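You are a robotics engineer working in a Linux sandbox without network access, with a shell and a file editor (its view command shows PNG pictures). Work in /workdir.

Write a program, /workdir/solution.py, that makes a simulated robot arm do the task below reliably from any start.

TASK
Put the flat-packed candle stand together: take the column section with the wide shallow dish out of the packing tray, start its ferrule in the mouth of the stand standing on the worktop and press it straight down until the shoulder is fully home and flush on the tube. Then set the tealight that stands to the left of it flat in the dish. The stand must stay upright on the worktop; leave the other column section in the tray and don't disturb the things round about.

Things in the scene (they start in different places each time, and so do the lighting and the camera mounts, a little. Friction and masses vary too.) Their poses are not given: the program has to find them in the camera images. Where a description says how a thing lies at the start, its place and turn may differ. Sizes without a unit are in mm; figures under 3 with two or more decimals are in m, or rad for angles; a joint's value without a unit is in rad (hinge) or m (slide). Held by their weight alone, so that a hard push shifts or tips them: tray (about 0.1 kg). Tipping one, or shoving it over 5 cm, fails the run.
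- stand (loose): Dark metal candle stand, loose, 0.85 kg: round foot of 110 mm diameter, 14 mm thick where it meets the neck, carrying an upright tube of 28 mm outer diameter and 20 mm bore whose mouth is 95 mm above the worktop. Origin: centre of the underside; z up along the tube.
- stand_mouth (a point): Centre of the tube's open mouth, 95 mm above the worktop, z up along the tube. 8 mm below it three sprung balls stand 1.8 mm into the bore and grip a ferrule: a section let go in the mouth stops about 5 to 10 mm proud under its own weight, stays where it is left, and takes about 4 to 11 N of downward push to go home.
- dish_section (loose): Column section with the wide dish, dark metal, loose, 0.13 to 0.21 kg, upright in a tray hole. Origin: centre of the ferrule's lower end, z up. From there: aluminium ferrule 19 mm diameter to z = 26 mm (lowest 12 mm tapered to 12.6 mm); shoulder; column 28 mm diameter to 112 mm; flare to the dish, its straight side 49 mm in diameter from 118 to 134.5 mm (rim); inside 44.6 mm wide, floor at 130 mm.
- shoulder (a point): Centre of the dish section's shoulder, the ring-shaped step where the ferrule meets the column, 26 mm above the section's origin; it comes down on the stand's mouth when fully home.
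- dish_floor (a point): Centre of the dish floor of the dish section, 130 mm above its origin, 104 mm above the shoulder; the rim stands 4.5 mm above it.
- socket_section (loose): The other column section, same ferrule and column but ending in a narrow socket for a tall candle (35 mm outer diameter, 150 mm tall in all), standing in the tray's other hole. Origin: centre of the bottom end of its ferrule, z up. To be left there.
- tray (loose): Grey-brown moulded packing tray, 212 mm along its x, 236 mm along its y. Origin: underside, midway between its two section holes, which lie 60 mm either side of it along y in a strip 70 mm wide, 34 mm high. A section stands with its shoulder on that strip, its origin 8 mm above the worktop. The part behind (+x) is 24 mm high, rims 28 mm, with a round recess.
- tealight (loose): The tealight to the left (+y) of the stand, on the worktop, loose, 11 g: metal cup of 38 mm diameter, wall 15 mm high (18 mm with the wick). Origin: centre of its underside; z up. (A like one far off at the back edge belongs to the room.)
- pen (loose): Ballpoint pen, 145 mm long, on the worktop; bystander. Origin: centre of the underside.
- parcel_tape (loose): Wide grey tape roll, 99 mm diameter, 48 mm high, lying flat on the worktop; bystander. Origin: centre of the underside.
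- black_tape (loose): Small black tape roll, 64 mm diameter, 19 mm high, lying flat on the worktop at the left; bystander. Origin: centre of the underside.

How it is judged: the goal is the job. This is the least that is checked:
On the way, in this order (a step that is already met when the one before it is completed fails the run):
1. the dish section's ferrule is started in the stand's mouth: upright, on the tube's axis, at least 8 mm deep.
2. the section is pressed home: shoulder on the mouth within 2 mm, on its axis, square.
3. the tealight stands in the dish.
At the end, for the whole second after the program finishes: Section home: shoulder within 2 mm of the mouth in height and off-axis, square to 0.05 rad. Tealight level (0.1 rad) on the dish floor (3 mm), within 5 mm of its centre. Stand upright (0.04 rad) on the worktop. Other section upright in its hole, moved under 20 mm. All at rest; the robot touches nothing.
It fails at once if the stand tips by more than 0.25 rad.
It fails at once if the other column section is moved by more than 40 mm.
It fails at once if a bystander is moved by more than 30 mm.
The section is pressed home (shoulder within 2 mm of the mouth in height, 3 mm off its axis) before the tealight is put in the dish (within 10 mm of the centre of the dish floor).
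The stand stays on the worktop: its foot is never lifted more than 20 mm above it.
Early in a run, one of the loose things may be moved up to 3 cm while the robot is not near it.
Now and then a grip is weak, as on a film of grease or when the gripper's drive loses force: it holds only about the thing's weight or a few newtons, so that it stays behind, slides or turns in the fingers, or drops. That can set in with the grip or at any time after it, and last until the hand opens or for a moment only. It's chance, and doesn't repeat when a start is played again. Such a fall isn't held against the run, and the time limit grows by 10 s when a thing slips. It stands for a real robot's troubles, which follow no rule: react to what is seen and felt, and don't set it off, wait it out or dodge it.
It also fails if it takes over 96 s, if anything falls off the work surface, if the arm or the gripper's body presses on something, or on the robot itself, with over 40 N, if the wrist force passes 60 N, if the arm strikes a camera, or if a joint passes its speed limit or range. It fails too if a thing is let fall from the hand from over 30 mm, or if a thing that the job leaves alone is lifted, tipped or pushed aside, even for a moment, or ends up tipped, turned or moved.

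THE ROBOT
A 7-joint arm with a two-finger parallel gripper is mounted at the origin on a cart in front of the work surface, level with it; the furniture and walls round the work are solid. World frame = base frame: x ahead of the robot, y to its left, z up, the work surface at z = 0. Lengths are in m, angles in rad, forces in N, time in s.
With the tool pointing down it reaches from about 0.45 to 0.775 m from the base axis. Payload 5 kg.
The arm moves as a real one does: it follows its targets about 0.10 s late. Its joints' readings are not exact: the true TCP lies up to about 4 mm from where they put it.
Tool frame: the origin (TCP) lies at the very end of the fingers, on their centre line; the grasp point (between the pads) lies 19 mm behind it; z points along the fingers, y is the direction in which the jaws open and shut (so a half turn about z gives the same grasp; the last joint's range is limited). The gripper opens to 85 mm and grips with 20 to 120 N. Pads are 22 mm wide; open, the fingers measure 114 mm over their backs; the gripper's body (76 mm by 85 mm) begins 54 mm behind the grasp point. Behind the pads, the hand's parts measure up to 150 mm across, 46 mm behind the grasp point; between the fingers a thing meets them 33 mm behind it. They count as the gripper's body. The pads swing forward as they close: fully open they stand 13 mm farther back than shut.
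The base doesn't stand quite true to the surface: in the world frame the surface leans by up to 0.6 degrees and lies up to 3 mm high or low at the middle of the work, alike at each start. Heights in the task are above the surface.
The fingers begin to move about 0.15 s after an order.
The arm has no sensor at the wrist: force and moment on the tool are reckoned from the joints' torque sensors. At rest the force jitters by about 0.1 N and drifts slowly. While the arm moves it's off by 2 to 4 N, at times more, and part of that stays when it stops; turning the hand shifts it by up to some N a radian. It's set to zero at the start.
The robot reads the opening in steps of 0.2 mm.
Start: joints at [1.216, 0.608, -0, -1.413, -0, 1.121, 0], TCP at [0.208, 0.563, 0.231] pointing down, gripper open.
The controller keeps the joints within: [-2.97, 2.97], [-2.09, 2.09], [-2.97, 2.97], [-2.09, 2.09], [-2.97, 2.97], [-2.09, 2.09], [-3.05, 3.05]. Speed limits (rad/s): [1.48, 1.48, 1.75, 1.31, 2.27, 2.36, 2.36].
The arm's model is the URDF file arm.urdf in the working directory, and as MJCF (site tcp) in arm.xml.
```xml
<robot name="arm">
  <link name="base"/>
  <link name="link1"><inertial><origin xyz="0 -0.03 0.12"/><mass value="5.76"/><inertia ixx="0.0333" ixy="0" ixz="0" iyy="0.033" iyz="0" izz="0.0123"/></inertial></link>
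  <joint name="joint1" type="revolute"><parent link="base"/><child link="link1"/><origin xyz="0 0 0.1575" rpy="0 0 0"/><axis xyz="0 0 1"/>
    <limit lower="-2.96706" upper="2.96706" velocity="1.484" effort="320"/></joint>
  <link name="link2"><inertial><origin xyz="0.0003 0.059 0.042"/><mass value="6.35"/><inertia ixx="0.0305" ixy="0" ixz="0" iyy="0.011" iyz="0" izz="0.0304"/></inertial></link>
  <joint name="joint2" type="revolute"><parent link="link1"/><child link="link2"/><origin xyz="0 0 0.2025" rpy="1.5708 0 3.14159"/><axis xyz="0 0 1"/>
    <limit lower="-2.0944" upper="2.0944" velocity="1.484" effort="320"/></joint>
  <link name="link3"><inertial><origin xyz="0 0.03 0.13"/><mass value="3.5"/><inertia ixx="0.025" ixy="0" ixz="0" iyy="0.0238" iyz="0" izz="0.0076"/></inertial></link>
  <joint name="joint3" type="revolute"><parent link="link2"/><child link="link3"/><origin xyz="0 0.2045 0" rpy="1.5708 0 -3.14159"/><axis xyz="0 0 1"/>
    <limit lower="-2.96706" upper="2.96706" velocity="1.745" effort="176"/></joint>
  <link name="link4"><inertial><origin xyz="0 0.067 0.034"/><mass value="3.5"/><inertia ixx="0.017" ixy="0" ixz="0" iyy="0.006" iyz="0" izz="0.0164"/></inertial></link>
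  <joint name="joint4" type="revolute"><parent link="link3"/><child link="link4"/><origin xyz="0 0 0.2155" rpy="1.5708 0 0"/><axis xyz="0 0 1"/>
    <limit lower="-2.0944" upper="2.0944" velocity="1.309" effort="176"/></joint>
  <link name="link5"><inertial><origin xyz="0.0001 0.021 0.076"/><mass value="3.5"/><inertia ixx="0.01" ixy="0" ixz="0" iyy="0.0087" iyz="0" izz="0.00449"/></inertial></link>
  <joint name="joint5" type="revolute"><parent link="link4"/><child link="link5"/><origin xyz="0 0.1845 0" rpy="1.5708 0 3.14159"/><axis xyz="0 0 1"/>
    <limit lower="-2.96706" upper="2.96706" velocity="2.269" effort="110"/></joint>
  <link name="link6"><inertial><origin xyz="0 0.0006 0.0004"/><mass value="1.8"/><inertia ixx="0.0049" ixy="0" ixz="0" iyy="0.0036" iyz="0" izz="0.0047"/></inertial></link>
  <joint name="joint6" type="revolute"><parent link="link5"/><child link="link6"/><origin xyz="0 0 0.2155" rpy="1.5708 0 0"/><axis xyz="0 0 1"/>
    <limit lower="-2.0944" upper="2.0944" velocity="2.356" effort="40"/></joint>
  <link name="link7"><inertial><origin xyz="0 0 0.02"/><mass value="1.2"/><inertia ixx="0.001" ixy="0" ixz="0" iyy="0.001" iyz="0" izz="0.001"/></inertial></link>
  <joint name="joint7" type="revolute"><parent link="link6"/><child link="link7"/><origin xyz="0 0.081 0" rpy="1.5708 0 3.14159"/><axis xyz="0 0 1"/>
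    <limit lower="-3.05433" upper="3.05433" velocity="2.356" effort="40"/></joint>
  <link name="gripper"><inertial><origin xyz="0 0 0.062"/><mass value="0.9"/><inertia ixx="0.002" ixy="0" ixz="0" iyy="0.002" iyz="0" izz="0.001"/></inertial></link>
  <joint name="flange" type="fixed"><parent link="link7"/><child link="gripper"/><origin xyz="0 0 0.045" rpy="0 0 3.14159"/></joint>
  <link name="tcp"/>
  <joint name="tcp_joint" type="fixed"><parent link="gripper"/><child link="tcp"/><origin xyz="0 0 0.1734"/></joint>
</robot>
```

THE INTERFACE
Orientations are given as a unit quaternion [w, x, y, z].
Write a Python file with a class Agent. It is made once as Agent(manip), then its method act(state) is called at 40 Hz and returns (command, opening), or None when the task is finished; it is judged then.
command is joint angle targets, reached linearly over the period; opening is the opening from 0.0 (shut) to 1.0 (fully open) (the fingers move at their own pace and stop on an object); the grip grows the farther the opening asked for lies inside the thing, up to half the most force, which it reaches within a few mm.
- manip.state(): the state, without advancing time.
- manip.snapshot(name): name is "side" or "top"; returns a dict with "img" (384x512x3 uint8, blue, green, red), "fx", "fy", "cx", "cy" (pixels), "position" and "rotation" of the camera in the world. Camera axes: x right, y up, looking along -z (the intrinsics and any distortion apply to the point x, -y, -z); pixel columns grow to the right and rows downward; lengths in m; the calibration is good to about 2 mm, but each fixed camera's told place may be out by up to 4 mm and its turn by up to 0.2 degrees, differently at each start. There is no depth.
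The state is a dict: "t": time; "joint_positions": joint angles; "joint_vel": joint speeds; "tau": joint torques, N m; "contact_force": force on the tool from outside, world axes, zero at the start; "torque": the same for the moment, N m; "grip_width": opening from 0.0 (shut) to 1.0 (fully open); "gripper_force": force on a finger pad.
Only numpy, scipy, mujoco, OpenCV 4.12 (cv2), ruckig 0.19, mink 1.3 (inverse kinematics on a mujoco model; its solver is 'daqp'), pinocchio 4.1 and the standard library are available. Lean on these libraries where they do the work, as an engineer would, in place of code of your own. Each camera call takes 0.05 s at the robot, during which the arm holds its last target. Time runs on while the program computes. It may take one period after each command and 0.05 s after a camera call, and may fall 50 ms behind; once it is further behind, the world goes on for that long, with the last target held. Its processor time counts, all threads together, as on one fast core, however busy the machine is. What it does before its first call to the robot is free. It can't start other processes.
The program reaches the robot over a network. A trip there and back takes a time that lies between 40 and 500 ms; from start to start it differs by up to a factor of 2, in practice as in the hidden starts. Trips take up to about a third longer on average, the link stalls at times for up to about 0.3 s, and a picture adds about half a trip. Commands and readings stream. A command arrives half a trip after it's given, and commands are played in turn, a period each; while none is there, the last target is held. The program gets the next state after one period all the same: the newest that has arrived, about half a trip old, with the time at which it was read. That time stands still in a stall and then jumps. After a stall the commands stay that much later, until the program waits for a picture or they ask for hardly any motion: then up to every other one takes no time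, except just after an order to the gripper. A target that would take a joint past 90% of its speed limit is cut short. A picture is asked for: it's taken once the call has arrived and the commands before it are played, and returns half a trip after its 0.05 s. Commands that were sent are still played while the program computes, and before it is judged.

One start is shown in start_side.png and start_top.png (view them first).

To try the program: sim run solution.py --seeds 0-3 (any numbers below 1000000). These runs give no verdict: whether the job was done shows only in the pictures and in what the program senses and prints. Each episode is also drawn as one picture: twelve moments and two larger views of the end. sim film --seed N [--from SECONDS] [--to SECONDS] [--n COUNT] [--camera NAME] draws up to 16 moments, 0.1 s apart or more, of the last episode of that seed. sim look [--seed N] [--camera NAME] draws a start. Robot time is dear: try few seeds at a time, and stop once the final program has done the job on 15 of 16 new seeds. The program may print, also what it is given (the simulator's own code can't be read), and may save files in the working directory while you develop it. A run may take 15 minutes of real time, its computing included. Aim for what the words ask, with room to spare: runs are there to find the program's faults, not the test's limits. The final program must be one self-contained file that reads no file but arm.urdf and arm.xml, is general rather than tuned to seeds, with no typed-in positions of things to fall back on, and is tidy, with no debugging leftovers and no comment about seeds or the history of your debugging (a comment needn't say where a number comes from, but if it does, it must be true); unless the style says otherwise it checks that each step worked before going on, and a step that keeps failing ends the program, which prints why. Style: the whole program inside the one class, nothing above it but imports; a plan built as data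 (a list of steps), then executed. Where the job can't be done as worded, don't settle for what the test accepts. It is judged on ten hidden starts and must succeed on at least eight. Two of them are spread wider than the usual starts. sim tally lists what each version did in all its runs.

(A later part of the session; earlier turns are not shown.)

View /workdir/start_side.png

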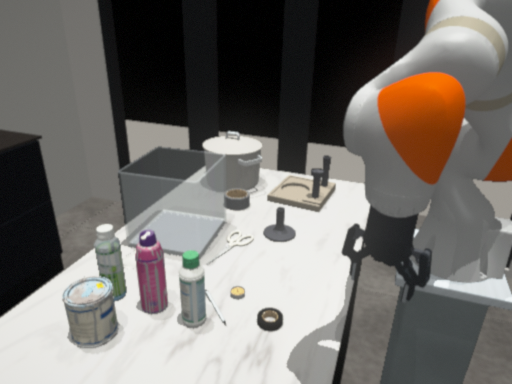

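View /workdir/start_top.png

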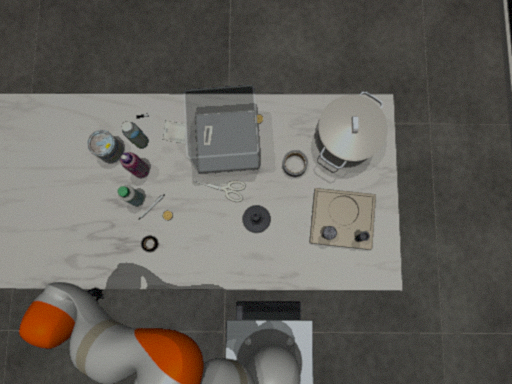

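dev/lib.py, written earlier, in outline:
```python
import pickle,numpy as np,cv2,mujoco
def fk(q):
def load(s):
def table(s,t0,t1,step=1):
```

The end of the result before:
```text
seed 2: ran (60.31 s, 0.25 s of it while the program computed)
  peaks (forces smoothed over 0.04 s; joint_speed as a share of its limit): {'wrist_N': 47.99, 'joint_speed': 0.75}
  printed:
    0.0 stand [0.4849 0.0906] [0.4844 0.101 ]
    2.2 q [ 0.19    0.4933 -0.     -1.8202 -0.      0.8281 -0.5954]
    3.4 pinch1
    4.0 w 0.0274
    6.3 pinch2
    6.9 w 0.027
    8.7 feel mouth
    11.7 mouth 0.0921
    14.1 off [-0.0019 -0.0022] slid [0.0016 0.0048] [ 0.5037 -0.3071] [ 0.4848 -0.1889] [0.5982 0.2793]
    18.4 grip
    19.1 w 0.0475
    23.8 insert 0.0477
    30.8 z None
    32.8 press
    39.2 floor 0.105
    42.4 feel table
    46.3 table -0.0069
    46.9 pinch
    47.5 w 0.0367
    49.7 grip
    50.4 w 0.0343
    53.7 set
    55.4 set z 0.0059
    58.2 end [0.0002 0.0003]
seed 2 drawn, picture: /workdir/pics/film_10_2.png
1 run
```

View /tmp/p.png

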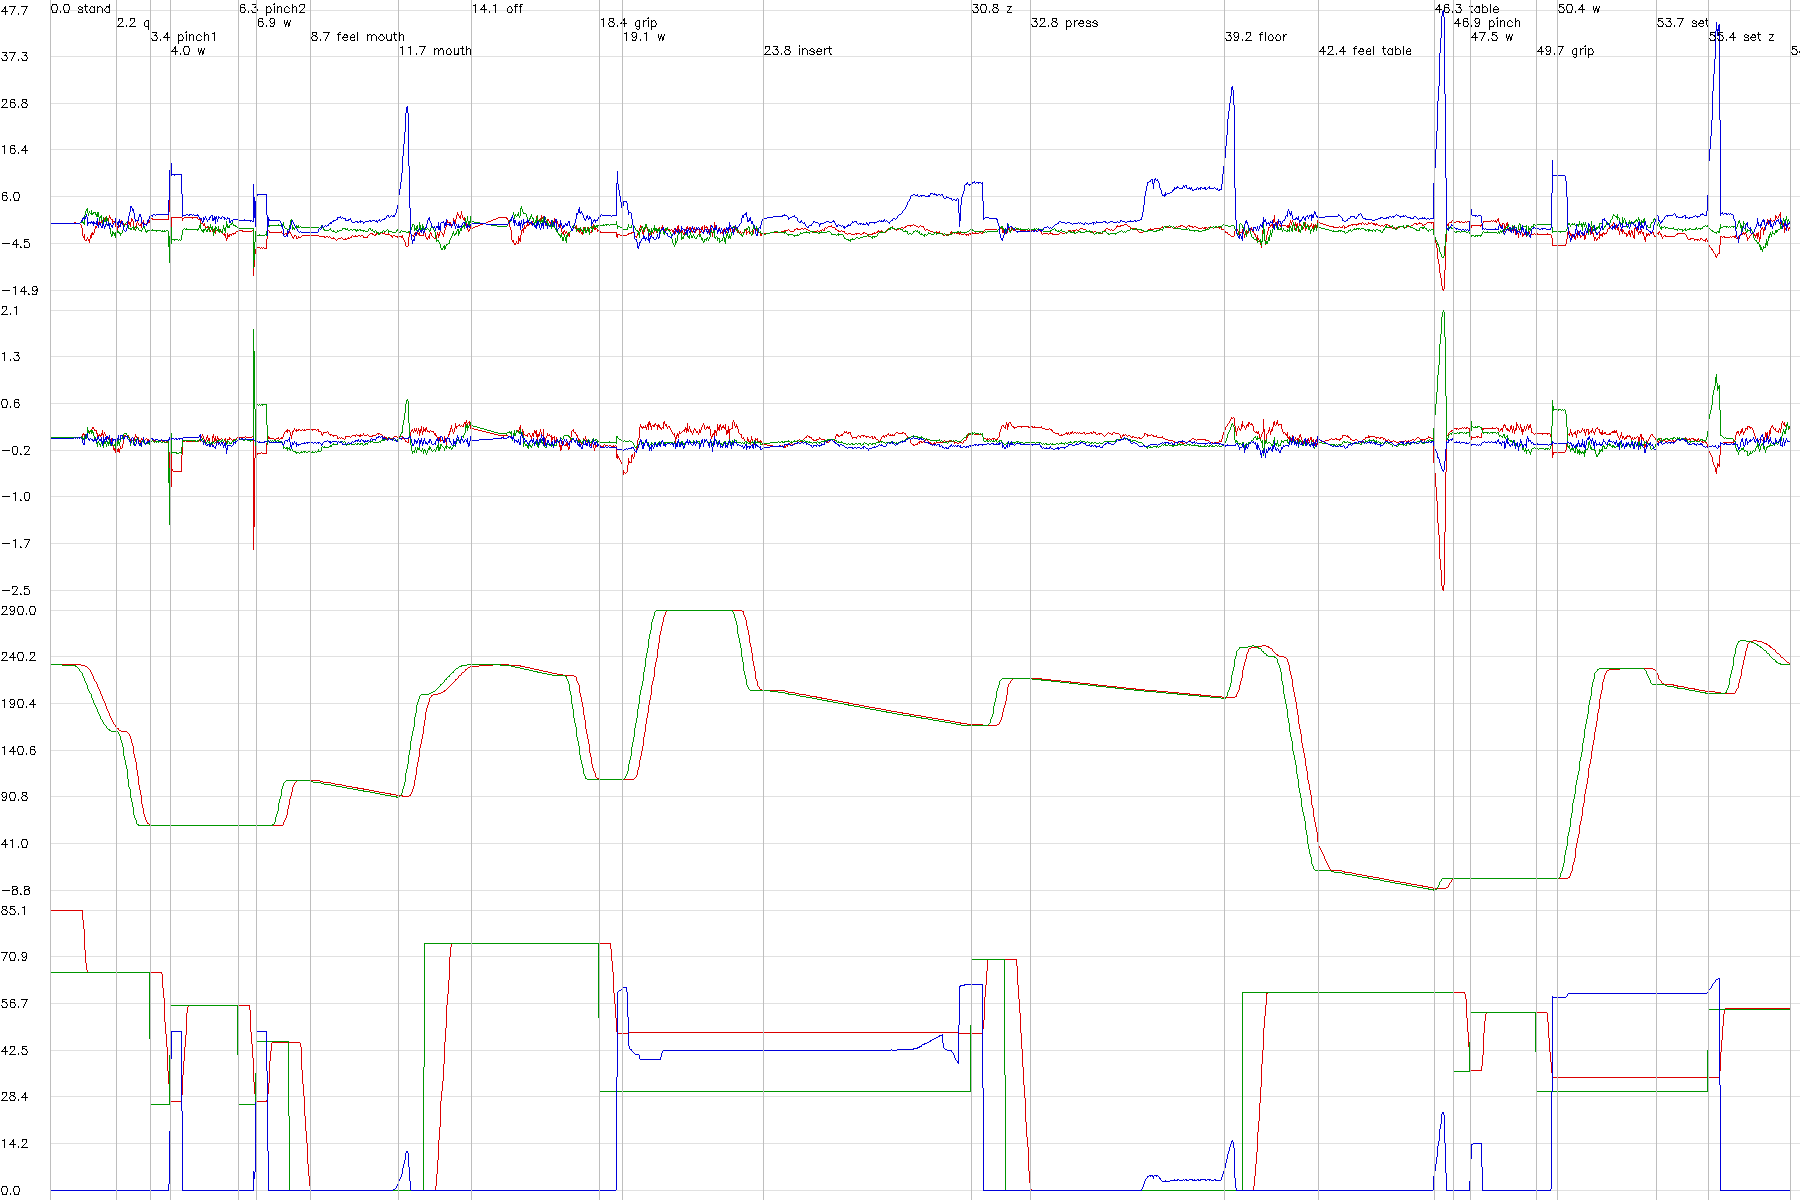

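```bash
cd /workdir/dev; python -c "
from lib import *
table(2,3.7,4.2);print();table(2,11.2,12.2);print();table(2,18.8,20.8,2);print();table(2,27.5,31.4,4);print(); table(2,36.2,37.2,4);print(); table(2,38.9,39.7);print(); table(2,46.1,46.9);print(); table(2,55.1,55.9)"
```

View /workdir/pics/film_10_2.png

```text
3.70 z 60.00 cmd 60.00 F [ 0.8 -1.7  2.1] M [-5. -7. -4.] w 66.1/26 gf 0.0
3.72 z 60.00 cmd 60.00 F [ 0.8 -1.7  2. ] M [-5. -7. -3.] w 66.1/26 gf 0.0
3.75 z 60.00 cmd 60.00 F [ 0.9 -1.7  2. ] M [-6. -7. -4.] w 65.4/26 gf 0.0
3.77 z 60.00 cmd 60.00 F [ 0.9 -1.7  1.9] M [-6. -8. -4.] w 62.4/26 gf 0.0
3.79 z 60.00 cmd 60.00 F [ 0.9 -1.7  1.9] M [-6. -6. -4.] w 60.3/26 gf 0.0
3.82 z 60.00 cmd 60.00 F [ 0.8 -1.7  2. ] M [-6. -7. -4.] w 56.6/26 gf 0.0
3.84 z 60.00 cmd 60.00 F [ 0.8 -1.6  2. ] M [-6. -8. -4.] w 52.9/26 gf 0.0
3.87 z 60.00 cmd 60.00 F [ 0.9 -1.8  2. ] M [-5. -7. -4.] w 49.2/26 gf 0.0
3.89 z 60.00 cmd 60.00 F [ 0.9 -1.7  2. ] M [-5. -7. -4.] w 45.6/26 gf 0.0
3.92 z 60.00 cmd 60.00 F [ 0.8 -1.7  2. ] M [-7. -6. -5.] w 41.7/26 gf 0.0
3.94 z 60.00 cmd 60.00 F [ 0.9 -1.6  2. ] M [-6. -6. -4.] w 38.0/26 gf 0.0
3.97 z 60.00 cmd 60.00 F [ 0.8 -1.8  2. ] M [-6. -6. -4.] w 34.1/26 gf 0.0
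3.99 z 60.06 cmd 60.00 F [ 9.  -8.7  8.6] M [-137. -143.   -0.] w 30.5/26 gf 3.8
-- w
4.02 z 60.14 cmd 60.00 F [-3.9  2.8 15.3] M [91. 42. -8.] w 27.4/56 gf 31.9
4.05 z 60.22 cmd 60.00 F [ 1.2 -4.6 11.8] M [-80. -25.  -2.] w 27.0/56 gf 47.8
4.07 z 60.23 cmd 60.00 F [ 1.2 -3.7 10.8] M [-51. -21.  -2.] w 27.0/56 gf 48.1
4.09 z 60.23 cmd 60.00 F [ 1.3 -3.6 10.9] M [-52. -25.  -2.] w 27.0/56 gf 48.2
4.12 z 60.23 cmd 60.00 F [ 1.2 -3.7 10.8] M [-55. -24.  -2.] w 27.0/56 gf 48.2
4.15 z 60.23 cmd 60.00 F [ 1.2 -3.7 10.8] M [-55. -24.  -2.] w 27.0/56 gf 48.2
4.17 z 60.23 cmd 60.00 F [ 1.2 -3.7 10.8] M [-55. -24.  -2.] w 27.0/56 gf 48.2
4.19 z 60.23 cmd 60.00 F [ 1.2 -3.7 10.9] M [-55. -25.  -2.] w 27.0/56 gf 48.2

11.22 z 94.54 cmd 92.54 F [-2.4 -1.9  1.2] M [ 1. -3. -1.] w 0.0/0 gf 0.0
11.24 z 94.44 cmd 92.44 F [-2.6 -1.7  1.2] M [ 0. -3. -3.] w 0.0/0 gf 0.0
11.28 z 94.26 cmd 92.26 F [-2.4 -1.4  1.7] M [-3. -1. -4.] w 0.0/0 gf 0.0
11.30 z 94.12 cmd 92.12 F [-2.3 -1.5  1.7] M [-2.  0. -2.] w 0.0/0 gf 0.0
11.32 z 93.97 cmd 91.97 F [-2.5 -2.   1.6] M [ 0. -1. -0.] w 0.0/0 gf 0.0
11.35 z 93.81 cmd 91.81 F [-2.4 -1.8  1.4] M [ 0. -2. -1.] w 0.0/0 gf 0.0
11.37 z 93.72 cmd 91.72 F [-2.7 -1.8  1.5] M [-1. -3. -3.] w 0.0/0 gf 0.0
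11.39 z 93.57 cmd 91.57 F [-2.8 -1.8  1.5] M [-1. -3. -2.] w 0.0/0 gf 0.0
11.42 z 93.43 cmd 91.43 F [-2.7 -1.8  1.8] M [-2. -1. -3.] w 0.0/0 gf 0.0
11.45 z 93.23 cmd 91.23 F [-3.1 -2.   1.6] M [-1. -4. -4.] w 0.0/0 gf 0.0
11.47 z 93.09 cmd 91.09 F [-2.8 -2.1  1.7] M [-0. -1. -1.] w 0.0/0 gf 0.0
11.49 z 92.99 cmd 90.99 F [-2.8 -2.2  1.6] M [ 1. -2. -0.] w 0.0/0 gf 0.0
11.53 z 92.79 cmd 90.79 F [-2.7 -2.1  1.6] M [ 3. -4. -1.] w 0.0/0 gf 0.2
11.54 z 92.69 cmd 90.69 F [-2.9 -2.1  2. ] M [ 1. -5. -2.] w 0.0/0 gf 0.3
11.57 z 92.51 cmd 90.51 F [-3.  -1.7  2.4] M [ 2. -5. -6.] w 0.0/0 gf 0.7
11.59 z 92.41 cmd 90.41 F [-2.9 -1.6  2.7] M [ 2. -4. -5.] w 0.0/0 gf 0.9
11.62 z 92.27 cmd 90.27 F [-3.1 -1.4  3.6] M [ 1. -3. -7.] w -0.0/0 gf 1.3
-- mouth
11.65 z 92.10 cmd 90.29 F [-2.7 -1.7  4.7] M [ 3. -8. -5.] w -0.0/0 gf 1.9
11.67 z 92.03 cmd 90.44 F [-2.7 -1.9  5.4] M [ 3. -5. -2.] w -0.0/0 gf 2.2
11.69 z 91.91 cmd 90.84 F [-2.9 -2.   6.9] M [ 3. -0. -1.] w -0.0/0 gf 2.8
11.72 z 91.79 cmd 91.61 F [-2.9 -2.   8.3] M [ 2.  4. -1.] w -0.0/0 gf 3.5
11.74 z 91.67 cmd 92.88 F [-3.1 -1.7 10.1] M [ 2.  8. -3.] w -0.0/0 gf 4.3
11.78 z 91.52 cmd 94.75 F [-2.7 -1.7 12.4] M [3. 9. 1.] w -0.0/0 gf 5.4
11.79 z 91.44 cmd 97.25 F [-2.9 -1.7 13.9] M [-1. 17.  0.] w -0.0/0 gf 6.0
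11.82 z 91.33 cmd 100.38 F [-3.3 -1.8 16. ] M [-0. 24.  0.] w -0.0/0 gf 7.0
11.85 z 91.20 cmd 104.11 F [-3.8 -1.8 19.1] M [-2. 34. -1.] w -0.0/0 gf 8.5
11.88 z 91.10 cmd 108.34 F [-4.4 -1.8 21.7] M [-4. 44. -1.] w -0.0/0 gf 9.6
11.89 z 91.04 cmd 112.94 F [-4.6 -1.9 23.3] M [-5. 49. -1.] w -0.0/0 gf 10.4
11.93 z 90.95 cmd 117.79 F [-5.2 -2.  25.8] M [-7. 60. -2.] w -0.0/0 gf 11.6
11.94 z 90.94 cmd 122.77 F [-5.3 -2.1 26. ] M [-8. 63. -1.] w -0.0/0 gf 11.8
11.97 z 91.00 cmd 127.77 F [-4.9 -2.  23.2] M [-8. 58. -1.] w -0.0/0 gf 10.7
11.99 z 91.11 cmd 132.77 F [-4.3 -1.8 19.2] M [-7. 48. -1.] w -0.0/0 gf 9.2
12.03 z 91.58 cmd 137.77 F [-1.9 -1.8  6.5] M [7. 1. 3.] w -0.0/0 gf 4.6
12.05 z 92.27 cmd 142.77 F [-1.8 -1.8  0.7] M [ 4. -3.  1.] w -0.0/0 gf 1.1
12.07 z 92.97 cmd 147.77 F [-1.7 -1.8 -1.9] M [ 7. -6.  2.] w -0.0/0 gf 0.1
12.09 z 94.45 cmd 152.77 F [-2.7 -1.4 -3. ] M [ 10. -17.  -4.] w -0.0/0 gf 0.0
12.12 z 97.31 cmd 157.77 F [-2.7 -0.3 -4.5] M [ 13. -26. -12.] w -0.0/0 gf 0.0
12.14 z 99.13 cmd 162.77 F [-2.9 -0.3 -3.7] M [  9. -22. -12.] w 0.0/0 gf 0.0
12.18 z 103.51 cmd 167.77 F [-2.3 -0.5 -3.7] M [ 12. -22.  -8.] w 0.0/0 gf 0.0
12.20 z 107.34 cmd 172.75 F [-2.6 -1.5 -3.4] M [ 16. -23.  -3.] w 0.0/0 gf 0.0

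18.82 z 109.11 cmd 109.10 F [-2.1 -0.4  1.7] M [-14.  -7. -16.] w 64.6/30 gf 0.0
18.87 z 109.10 cmd 109.10 F [-2.1 -0.3  1.8] M [-13.  -7. -16.] w 58.5/30 gf 0.0
18.93 z 109.11 cmd 109.10 F [-2.  -0.3  1.7] M [-14.  -9. -17.] w 49.9/30 gf 0.0
18.96 z 109.30 cmd 109.10 F [-3.2 -1.1 11.6] M [-33.   3. -18.] w 47.5/30 gf 60.0
18.97 z 109.35 cmd 109.10 F [-2.5 -0.7  9.2] M [-27.   0. -20.] w 47.5/30 gf 60.1
18.97 z 109.35 cmd 109.10 F [-2.5 -0.7  9.2] M [-27.   0. -20.] w 47.5/30 gf 60.1
18.97 z 109.35 cmd 109.10 F [-2.5 -0.7  9.2] M [-27.   0. -20.] w 47.5/30 gf 60.1
-- w
19.18 z 109.29 cmd 109.27 F [-2.8 -1.4  4.9] M [-59.  -6. -20.] w 47.5/30 gf 61.7
19.22 z 109.28 cmd 110.44 F [-2.7 -1.4  4.8] M [-57.  -4. -19.] w 47.5/30 gf 61.6
19.27 z 109.27 cmd 113.58 F [-2.7 -1.3  5. ] M [-57.  -5. -17.] w 47.5/30 gf 61.6
19.32 z 109.22 cmd 119.21 F [-2.4 -0.3  1.9] M [-34.  -5. -17.] w 47.7/30 gf 46.3
19.37 z 109.18 cmd 127.17 F [-2.4 -1.   2.3] M [-41.  -5. -18.] w 47.7/30 gf 43.3
19.43 z 109.18 cmd 136.63 F [-2.3 -1.   2.1] M [-40.  -5. -17.] w 47.7/30 gf 42.6
19.47 z 109.21 cmd 146.60 F [-2.  -0.4  0.8] M [-27.  -8. -16.] w 47.7/30 gf 42.0
19.52 z 109.75 cmd 156.60 F [-2.4 -0.9 -2.3] M [-30. -12. -19.] w 47.7/30 gf 41.6
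19.57 z 111.50 cmd 166.60 F [-3.  -1.1 -3.6] M [-22. -16. -22.] w 47.7/30 gf 41.3
19.62 z 115.17 cmd 176.60 F [-2.4 -1.7 -4.8] M [-11. -12. -18.] w 47.7/30 gf 41.2
19.68 z 121.04 cmd 186.60 F [-2.  -1.8 -5.7] M [ -1. -10. -15.] w 47.7/30 gf 41.1
19.72 z 127.43 cmd 196.60 F [-1.5 -2.4 -4.2] M [ 13.  -9. -11.] w 47.7/30 gf 40.2
19.77 z 136.36 cmd 206.60 F [-0.7 -1.1 -3.8] M [19. -5. -5.] w 47.7/30 gf 39.7
19.82 z 147.61 cmd 216.60 F [-1.1 -1.3 -3.4] M [19. -7. -8.] w 47.7/30 gf 39.7
19.88 z 157.51 cmd 226.60 F [-1.5 -1.4 -3. ] M [ 18.  -9. -11.] w 47.7/30 gf 39.7
19.92 z 165.81 cmd 236.60 F [-1.  -0.8 -3.6] M [20. -6. -6.] w 47.7/30 gf 39.7
19.98 z 177.46 cmd 246.60 F [-1.6 -1.1 -3.7] M [ 21.  -9. -12.] w 47.7/30 gf 39.7
20.02 z 185.79 cmd 256.60 F [-1.4 -2.  -2.3] M [14. -7. -9.] w 47.7/30 gf 39.7
20.07 z 195.79 cmd 266.48 F [-2.2 -2.5 -3. ] M [ 23. -11. -16.] w 47.7/30 gf 39.7
20.12 z 205.78 cmd 275.44 F [-1.4 -1.6 -2.8] M [ 16.  -8. -10.] w 47.7/30 gf 39.7
20.17 z 215.78 cmd 282.51 F [-2.4 -1.2 -3.3] M [ 19. -12. -18.] w 47.7/30 gf 39.7
20.22 z 225.78 cmd 287.11 F [-1.4 -0.6 -3.6] M [ 19.  -7. -10.] w 47.7/30 gf 39.7
20.27 z 235.78 cmd 289.33 F [-2.  -1.2 -3.5] M [ 20. -11. -15.] w 47.7/30 gf 39.7
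20.32 z 245.78 cmd 289.97 F [-1.9 -1.4 -2.4] M [ 13. -10. -14.] w 47.7/30 gf 39.7
20.38 z 257.38 cmd 290.00 F [-0.9 -1.1 -3.1] M [20. -6. -8.] w 47.7/30 gf 39.7
20.42 z 265.35 cmd 290.00 F [-2.1 -2.2 -1.7] M [ 17. -10. -15.] w 47.7/30 gf 39.7
20.48 z 275.25 cmd 290.00 F [-0.5 -1.3 -1.4] M [17. -4. -4.] w 47.7/30 gf 42.1
20.52 z 281.76 cmd 290.00 F [-1.7 -2.4 -1.5] M [ 24.  -9. -12.] w 47.7/30 gf 42.5
20.57 z 285.51 cmd 290.00 F [-1.9 -1.2 -1.9] M [ 21. -11. -14.] w 47.7/30 gf 42.5
20.62 z 288.41 cmd 290.00 F [-1.7 -1.5 -2.2] M [ 21.  -8. -11.] w 47.7/30 gf 42.5
20.66 z 289.18 cmd 290.00 F [-1.4 -1.3 -2.5] M [ 18.  -8. -10.] w 47.7/30 gf 42.5
20.72 z 289.72 cmd 290.00 F [-1.3 -1.7 -3.1] M [ 19.  -8. -10.] w 47.7/30 gf 42.5
20.77 z 289.85 cmd 290.00 F [-1.3 -2.6 -2.8] M [11. -7. -9.] w 47.7/30 gf 42.5

27.57 z 185.46 cmd 183.46 F [-2.  -3.1 -0. ] M [  1.  -8. -13.] w 47.7/30 gf 42.5
27.68 z 184.78 cmd 182.78 F [-1.7 -2.2  0.4] M [ -5.  -6. -12.] w 47.7/30 gf 42.5
27.78 z 184.20 cmd 182.20 F [-1.7 -2.   0.6] M [ -2.  -6. -11.] w 47.7/30 gf 42.5
27.88 z 183.65 cmd 181.65 F [-2.1 -2.1  0.8] M [  1.  -8. -15.] w 47.7/30 gf 42.5
27.98 z 183.07 cmd 181.07 F [-1.6 -1.5  0.6] M [  3.  -8. -13.] w 47.7/30 gf 42.5
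28.08 z 182.43 cmd 180.43 F [-1.2 -1.   0.3] M [ 3. -8. -9.] w 47.7/30 gf 42.5
28.18 z 181.91 cmd 179.91 F [-1.1 -1.1  0.7] M [ 6. -7. -9.] w 47.7/30 gf 42.5
28.28 z 181.28 cmd 179.28 F [-1.5 -1.4  1.1] M [  8.  -8. -11.] w 47.7/30 gf 42.5
28.36 z 180.82 cmd 178.82 F [-1.3 -1.3  1.7] M [ 7. -8. -9.] w 47.7/30 gf 42.6
28.48 z 180.13 cmd 178.22 F [-0.9 -1.3  2.5] M [ 8. -5. -7.] w 47.7/30 gf 42.6
28.58 z 179.67 cmd 177.67 F [-0.8 -1.8  3.3] M [ 7. -3. -5.] w 47.7/30 gf 42.7
28.68 z 179.31 cmd 177.31 F [-0.6 -2.2  4.6] M [ 1. -1. -2.] w 47.7/30 gf 42.7
28.77 z 178.72 cmd 176.72 F [-0.8 -2.3  6. ] M [-8.  0. -2.] w 47.7/30 gf 42.8
28.88 z 178.06 cmd 176.06 F [-0.2 -1.9  6.4] M [-12.   3.   2.] w 47.7/30 gf 42.9
28.98 z 177.57 cmd 175.57 F [-0.6 -1.7  6.3] M [-10.   2.  -1.] w 47.7/30 gf 43.1
29.07 z 177.11 cmd 175.11 F [-0.7 -2.1  5.9] M [-6.  0. -1.] w 47.7/30 gf 43.5
29.18 z 176.41 cmd 174.41 F [-0.7 -2.6  6.2] M [-7. -0. -2.] w 47.7/30 gf 44.1
29.28 z 175.89 cmd 173.89 F [-1.5 -2.6  6. ] M [-5. -3. -8.] w 47.7/30 gf 44.6
29.38 z 175.43 cmd 173.43 F [-1.6 -2.1  6.2] M [-7. -3. -9.] w 47.7/30 gf 44.9
29.48 z 174.80 cmd 172.80 F [-1.9 -2.5  6.6] M [ -9.  -4. -10.] w 47.7/30 gf 45.5
29.58 z 174.24 cmd 172.24 F [-2.  -2.1  6.4] M [ -9.  -4. -11.] w 47.7/30 gf 46.0
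29.68 z 173.78 cmd 171.78 F [-2.1 -2.3  6.3] M [ -8.  -4. -11.] w 47.7/30 gf 46.5
29.77 z 173.24 cmd 171.24 F [-2.3 -2.4  6.3] M [ -8.  -6. -14.] w 47.7/30 gf 47.0
29.88 z 172.63 cmd 170.63 F [-2.7 -2.6  6. ] M [ -6.  -7. -17.] w 47.7/30 gf 43.7
29.98 z 172.11 cmd 170.11 F [-2.7 -2.6  6. ] M [ -7.  -7. -17.] w 47.7/30 gf 42.6
30.08 z 171.56 cmd 169.56 F [-2.5 -2.5  5.6] M [ -4.  -6. -13.] w 47.9/30 gf 42.5
30.18 z 171.01 cmd 169.01 F [-2.2 -2.   5.2] M [ -5.  -6. -14.] w 47.9/30 gf 41.8
30.28 z 170.39 cmd 168.39 F [-2.1 -2.   5.1] M [ -7.  -5. -12.] w 47.9/30 gf 39.9
30.38 z 169.92 cmd 167.92 F [-2.1 -1.9  5.2] M [ -9.  -6. -12.] w 47.7/30 gf 38.3
30.48 z 169.25 cmd 167.25 F [-2.4 -2.1  5.4] M [ -8.  -4. -16.] w 47.5/30 gf 62.1
30.57 z 168.81 cmd 167.10 F [-2.2 -2.1  8.4] M [ -5.   1. -13.] w 47.5/30 gf 62.3
30.68 z 168.34 cmd 167.10 F [-2.5 -1.8  9. ] M [  1.   5. -14.] w 47.5/30 gf 62.4
30.78 z 167.69 cmd 167.10 F [-2.5 -1.3  8.7] M [  6.   6. -14.] w 47.5/30 gf 62.4
-- z
30.88 z 167.40 cmd 167.10 F [-2.2 -1.6  9.2] M [  7.   7. -12.] w 47.5/70 gf 62.4
30.98 z 167.33 cmd 167.10 F [-2.2 -1.9  9.1] M [  6.   7. -12.] w 47.5/70 gf 62.4
31.08 z 167.32 cmd 167.10 F [-2.1 -1.8  9. ] M [  6.   6. -12.] w 47.5/70 gf 62.4
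31.18 z 167.32 cmd 167.10 F [-2.3 -1.8  9.1] M [  6.   7. -12.] w 47.5/70 gf 62.4
31.27 z 167.12 cmd 167.10 F [-1.5 -1.9  1.2] M [ -2.  -6. -11.] w 60.5/70 gf 0.0
31.38 z 167.10 cmd 167.67 F [-1.4 -1.9  1.2] M [ -3.  -6. -10.] w 70.0/70 gf 0.0

36.27 z 205.70 cmd 204.50 F [-1.2 -1.2  0.5] M [ 1. -4. -9.] w 0.0/0 gf 0.0
36.38 z 205.34 cmd 204.14 F [-1.8 -1.4  0.6] M [ -0.  -7. -13.] w 0.0/0 gf 0.0
36.48 z 204.99 cmd 203.79 F [-2.1 -1.6  1. ] M [ -1.  -8. -14.] w 0.0/0 gf 0.0
36.58 z 204.69 cmd 203.49 F [-1.7 -1.8  4.7] M [  4. -13. -13.] w 0.0/0 gf 2.0
36.67 z 204.48 cmd 203.28 F [-1.9 -1.8  8.7] M [  5. -17. -15.] w 0.0/0 gf 3.9
36.78 z 204.19 cmd 202.99 F [-1.3 -1.6  9.4] M [  4. -15. -10.] w 0.0/0 gf 4.3
36.88 z 203.89 cmd 202.69 F [-1.3 -1.7  7.7] M [  3. -15. -11.] w 0.0/0 gf 3.4
36.98 z 203.64 cmd 202.44 F [-1.2 -1.8  9.7] M [  5. -15. -11.] w 0.0/0 gf 4.3
37.08 z 203.36 cmd 202.16 F [-1.1 -1.5  8.6] M [  1. -14. -10.] w 0.0/0 gf 3.8
37.18 z 203.02 cmd 201.82 F [-0.8 -1.6  6.2] M [  2. -11.  -8.] w 0.0/0 gf 2.6

38.90 z 197.98 cmd 196.78 F [-1.1 -0.8  7.7] M [-10. -15. -10.] w 0.0/0 gf 2.8
38.92 z 197.91 cmd 196.71 F [-1.  -0.9  8.1] M [ -7. -14.  -9.] w 0.0/0 gf 3.2
38.95 z 197.84 cmd 196.64 F [-0.9 -0.9  7.7] M [ -8. -12.  -8.] w 0.0/0 gf 3.1
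38.98 z 197.77 cmd 196.57 F [-0.9 -0.7  7.8] M [ -9. -13.  -9.] w 0.0/0 gf 3.0
39.00 z 197.70 cmd 196.50 F [-1.  -0.7  7.7] M [ -8. -12.  -9.] w 0.0/0 gf 3.0
39.02 z 197.62 cmd 196.42 F [-1.  -0.8  7.7] M [ -8. -13. -10.] w 0.0/0 gf 2.9
39.05 z 197.55 cmd 196.35 F [-1.  -0.8  7.3] M [ -8. -12. -10.] w 0.0/0 gf 2.9
39.08 z 197.45 cmd 196.25 F [-1.1 -0.7  7.4] M [ -6. -14. -10.] w 0.0/0 gf 3.0
39.10 z 197.40 cmd 196.20 F [-1.  -0.7  7.5] M [ -5. -14. -10.] w 0.0/0 gf 3.0
39.13 z 197.31 cmd 196.11 F [-0.9 -0.7  7.5] M [ -6. -14.  -9.] w 0.0/0 gf 3.0
39.16 z 197.24 cmd 196.04 F [-1.2 -0.7  7.8] M [ -5. -14. -11.] w 0.0/0 gf 3.2
39.17 z 197.19 cmd 195.99 F [-1.3 -0.8  7.6] M [ -6. -14. -10.] w 0.0/0 gf 3.1
39.20 z 197.13 cmd 195.93 F [-1.3 -0.5 10. ] M [  2. -13. -11.] w 0.0/0 gf 4.3
39.23 z 197.09 cmd 195.89 F [-1.4 -0.4 11.9] M [  7. -11. -10.] w 0.0/0 gf 5.3
-- floor
39.25 z 197.06 cmd 195.91 F [-1.6 -0.3 13.5] M [ 10. -10. -13.] w 0.0/0 gf 6.1
39.28 z 197.03 cmd 196.05 F [-1.9 -0.4 15.5] M [ 16.  -7. -13.] w 0.0/0 gf 7.2
39.30 z 197.02 cmd 196.45 F [-2.  -0.4 16.3] M [ 17.  -7. -14.] w 0.0/0 gf 7.6
39.33 z 196.99 cmd 197.22 F [-2.1 -0.5 18.2] M [ 19.  -4. -13.] w 0.0/0 gf 8.6
39.36 z 196.95 cmd 198.49 F [-2.2 -0.5 21. ] M [ 21.   2. -12.] w 0.0/0 gf 9.9
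39.38 z 196.94 cmd 200.37 F [-2.1 -0.5 22.2] M [ 22.   5. -12.] w 0.0/0 gf 10.5
39.40 z 196.92 cmd 202.87 F [-2.5 -0.6 24. ] M [ 24.   7. -13.] w 0.0/0 gf 11.4
39.42 z 196.89 cmd 205.98 F [-2.5 -0.7 25.9] M [ 25.  11. -13.] w 0.0/0 gf 12.3
39.46 z 196.86 cmd 209.61 F [-2.7 -0.6 27.7] M [ 29.  15. -12.] w 0.0/0 gf 13.4
39.48 z 196.84 cmd 213.63 F [-3.  -0.5 28.9] M [ 31.  20. -13.] w 0.0/0 gf 14.0
39.51 z 196.82 cmd 217.91 F [-2.9 -0.5 30.3] M [ 33.  22. -12.] w 0.0/0 gf 14.7
39.53 z 196.82 cmd 222.34 F [-3.  -0.5 30.6] M [ 33.  23. -12.] w 0.0/0 gf 15.0
39.56 z 196.84 cmd 226.79 F [-3.  -0.5 29.1] M [ 34.  21. -12.] w 0.0/0 gf 14.3
39.58 z 196.91 cmd 231.13 F [-2.7 -0.8 23.9] M [ 32.  15. -13.] w 0.0/0 gf 11.7
39.61 z 197.04 cmd 235.23 F [-2.  -0.8 13.1] M [ 23.   1. -13.] w 0.0/0 gf 6.3
39.62 z 197.20 cmd 238.98 F [-1.6 -1.3  2.6] M [ 15.  -8. -12.] w 0.0/0 gf 1.3
39.65 z 197.63 cmd 242.24 F [-1.5 -2.1 -1.2] M [ 4. -5. -9.] w 0.0/0 gf 0.0
39.67 z 198.55 cmd 244.91 F [-1.7 -2.1 -2.2] M [ 10.  -5. -10.] w 0.0/0 gf 0.0

46.12 z -5.99 cmd -7.99 F [ 0.2 -1.4  0.9] M [ 1. -3. -6.] w 60.0/60 gf 0.0
46.13 z -6.08 cmd -8.08 F [ 0.1 -1.6  1. ] M [ 1. -5. -7.] w 60.0/60 gf 0.0
46.17 z -6.28 cmd -8.28 F [-0.  -1.5  1.1] M [-1. -7. -8.] w 60.0/60 gf 0.0
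46.19 z -6.44 cmd -8.44 F [ 0.1 -1.3  1. ] M [-1. -5. -6.] w 60.0/60 gf 0.0
46.21 z -6.54 cmd -8.54 F [ 0.2 -1.4  1. ] M [-1. -4. -6.] w 60.0/60 gf 0.0
46.23 z -6.68 cmd -8.68 F [ 0.2 -1.5  1.1] M [-1. -5. -6.] w 60.0/60 gf 0.1
46.26 z -6.81 cmd -8.81 F [-0.9 -2.4  7.2] M [-32.   4. -10.] w 60.0/60 gf 3.2
-- table
46.28 z -6.86 cmd -8.79 F [-2.5 -2.8 10.7] M [-49.  29. -15.] w 60.0/60 gf 5.0
46.31 z -6.90 cmd -8.64 F [-3.5 -3.3 13.9] M [-65.  45. -19.] w 60.0/60 gf 6.6
46.34 z -6.96 cmd -8.25 F [-5.  -3.9 18.9] M [-95.  66. -23.] w 60.0/60 gf 9.1
46.37 z -7.01 cmd -7.48 F [-6.2 -4.3 22.4] M [-113.   82.  -26.] w 60.0/60 gf 10.8
46.39 z -7.05 cmd -6.31 F [-7.4 -4.7 26.1] M [-133.   98.  -32.] w 60.0/60 gf 12.6
46.41 z -7.08 cmd -4.85 F [-8.2 -4.9 28.3] M [-146.  109.  -33.] w 60.0/60 gf 13.7
46.44 z -7.14 cmd -3.23 F [-9.8 -5.7 33.1] M [-172.  131.  -38.] w 60.0/60 gf 16.0
46.46 z -7.17 cmd -1.57 F [-10.3  -6.   35.6] M [-185.  143.  -39.] w 60.0/60 gf 17.3
46.49 z -7.23 cmd -0.00 F [-11.8  -6.6  40.3] M [-211.  164.  -43.] w 60.0/60 gf 19.6
46.51 z -7.26 cmd 1.35 F [-12.6  -6.9  42.3] M [-222.  176.  -47.] w 60.0/60 gf 20.7
46.53 z -7.29 cmd 2.37 F [-13.5  -7.5  45.2] M [-237.  191.  -51.] w 60.0/60 gf 22.3
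46.56 z -7.32 cmd 2.98 F [-14.5  -7.7  47.4] M [-249.  204.  -53.] w 60.0/60 gf 23.4
46.58 z -7.32 cmd 3.26 F [-14.9  -7.7  47.7] M [-250.  210.  -55.] w 60.0/60 gf 23.6
46.61 z -7.28 cmd 3.34 F [-14.4  -7.3  44.7] M [-235.  206.  -52.] w 60.0/60 gf 22.1
46.63 z -7.17 cmd 3.34 F [-12.6  -6.4  36.6] M [-195.  190.  -46.] w 60.0/60 gf 18.1
46.66 z -6.97 cmd 3.34 F [-8.6 -4.1 21.4] M [-114.  141.  -31.] w 60.0/60 gf 10.6
46.69 z -6.53 cmd 3.34 F [ 0.1 -0.8 -1.2] M [ 3. -3. -5.] w 60.0/60 gf 0.0
46.71 z -6.14 cmd 3.34 F [-0.2 -1.1 -1.3] M [ 4. -3. -7.] w 60.0/60 gf 0.0
46.74 z -4.87 cmd 3.34 F [-0.6 -1.  -1.5] M [ 6.  1. -8.] w 60.0/60 gf 0.0
46.76 z -4.04 cmd 3.34 F [-0.1 -0.6 -1.4] M [ 7.  4. -3.] w 60.0/60 gf 0.0
46.78 z -2.68 cmd 3.34 F [ 0.1 -1.1 -0.9] M [ 9.  5. -4.] w 60.0/60 gf 0.0
46.81 z -1.30 cmd 3.34 F [ 0.2 -1.  -0.9] M [11.  7. -3.] w 60.0/60 gf 0.0
46.84 z 0.37 cmd 3.34 F [ 0.3 -1.2 -0.4] M [11.  6. -4.] w 60.0/60 gf 0.0
46.86 z 1.06 cmd 3.34 F [ 0.3 -1.  -0.3] M [11.  6. -4.] w 60.0/60 gf 0.0
46.88 z 1.89 cmd 3.34 F [ 0.7 -1.1 -0.5] M [12.  8. -1.] w 60.0/60 gf 0.0

55.12 z 204.67 cmd 202.67 F [-3.6 -1.3  1.4] M [ -2.  -6. -10.] w 34.1/30 gf 59.7
55.12 z 204.62 cmd 202.62 F [-3.8 -1.3  1.4] M [ -4.  -6. -12.] w 34.1/30 gf 59.7
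55.16 z 204.44 cmd 202.44 F [-3.7 -1.2  1.6] M [ -4.  -5. -12.] w 34.1/30 gf 59.7
55.18 z 204.33 cmd 202.33 F [-3.3 -1.3  2. ] M [-4. -3. -9.] w 34.1/30 gf 59.7
55.20 z 204.26 cmd 202.26 F [-3.3 -1.2  1.9] M [ -6.  -2. -10.] w 34.1/30 gf 59.7
55.24 z 204.08 cmd 202.08 F [-3.6 -1.   2.1] M [ -7.  -4. -12.] w 34.1/30 gf 59.7
55.26 z 204.01 cmd 202.01 F [-3.7 -1.1  2. ] M [ -6.  -2. -12.] w 34.1/30 gf 59.7
55.29 z 203.82 cmd 201.82 F [-3.9 -0.8  2. ] M [ -7.  -4. -15.] w 34.1/30 gf 59.7
55.32 z 203.67 cmd 201.67 F [-3.8 -0.7  1.7] M [ -5.  -5. -15.] w 34.1/30 gf 59.7
55.33 z 203.56 cmd 201.56 F [-4.  -0.6  1.8] M [ -8.  -6. -16.] w 34.1/30 gf 59.7
55.36 z 203.39 cmd 201.39 F [-3.8 -0.6  1.8] M [ -8.  -4. -15.] w 34.1/30 gf 59.7
55.38 z 203.21 cmd 201.21 F [-3.4 -0.6  1.8] M [ -7.  -3. -14.] w 34.1/30 gf 59.7
55.41 z 203.04 cmd 201.04 F [-3.8 -0.6  3.8] M [-12.   6. -16.] w 34.1/30 gf 59.9
-- set z
55.43 z 202.91 cmd 201.04 F [-4.5 -0.8  8.6] M [-17.  17. -16.] w 34.1/55 gf 60.4
55.46 z 202.84 cmd 201.04 F [-4.9 -1.  12.4] M [-20.  27. -16.] w 34.1/55 gf 60.8
55.48 z 202.79 cmd 201.04 F [-5.1 -1.2 15.2] M [-23.  36. -14.] w 34.1/55 gf 61.1
55.51 z 202.75 cmd 201.04 F [-5.5 -1.5 18.2] M [-25.  42. -14.] w 34.1/55 gf 61.4
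55.53 z 202.70 cmd 201.04 F [-5.6 -1.7 21. ] M [-28.  49. -13.] w 34.1/55 gf 61.7
55.57 z 202.64 cmd 201.04 F [-6.  -1.7 25.1] M [-34.  60. -13.] w 34.1/55 gf 62.1
55.58 z 202.61 cmd 201.04 F [-5.9 -1.8 27.4] M [-37.  65. -12.] w 34.1/55 gf 62.3
55.62 z 202.54 cmd 201.04 F [-6.4 -1.9 31.6] M [-41.  74. -13.] w 34.1/55 gf 62.7
55.64 z 202.50 cmd 201.04 F [-6.8 -2.  34.8] M [-46.  81. -14.] w 34.1/55 gf 63.1
55.67 z 202.44 cmd 201.04 F [-7.  -2.1 38.6] M [-49.  88. -14.] w 34.1/55 gf 63.5
55.68 z 202.41 cmd 201.04 F [-7.1 -2.1 41.2] M [-54.  96. -13.] w 34.1/55 gf 63.7
55.72 z 202.35 cmd 201.04 F [-7.6 -2.3 44.8] M [-59. 104. -15.] w 34.1/55 gf 64.0
55.74 z 202.30 cmd 201.04 F [-6.9 -1.7 42. ] M [-41.  78. -17.] w 34.1/55 gf 64.0
55.77 z 202.27 cmd 201.04 F [-6.9 -1.9 43.8] M [-43.  83. -15.] w 34.1/55 gf 64.2
55.79 z 202.26 cmd 201.04 F [-6.8 -2.  44.2] M [-44.  84. -13.] w 34.1/55 gf 64.2
55.81 z 202.26 cmd 201.04 F [-6.9 -2.  44.5] M [-46.  86. -15.] w 34.1/55 gf 64.3
55.84 z 201.88 cmd 201.04 F [-3.3 -0.2  1.8] M [-11.   6. -13.] w 37.8/55 gf 0.0
55.86 z 201.60 cmd 201.04 F [-3.  -1.1  1.8] M [-8.  4. -8.] w 40.2/55 gf 0.0
55.88 z 201.32 cmd 201.04 F [-3.  -0.8  2.2] M [-10.   4. -10.] w 43.6/55 gf 0.0
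```

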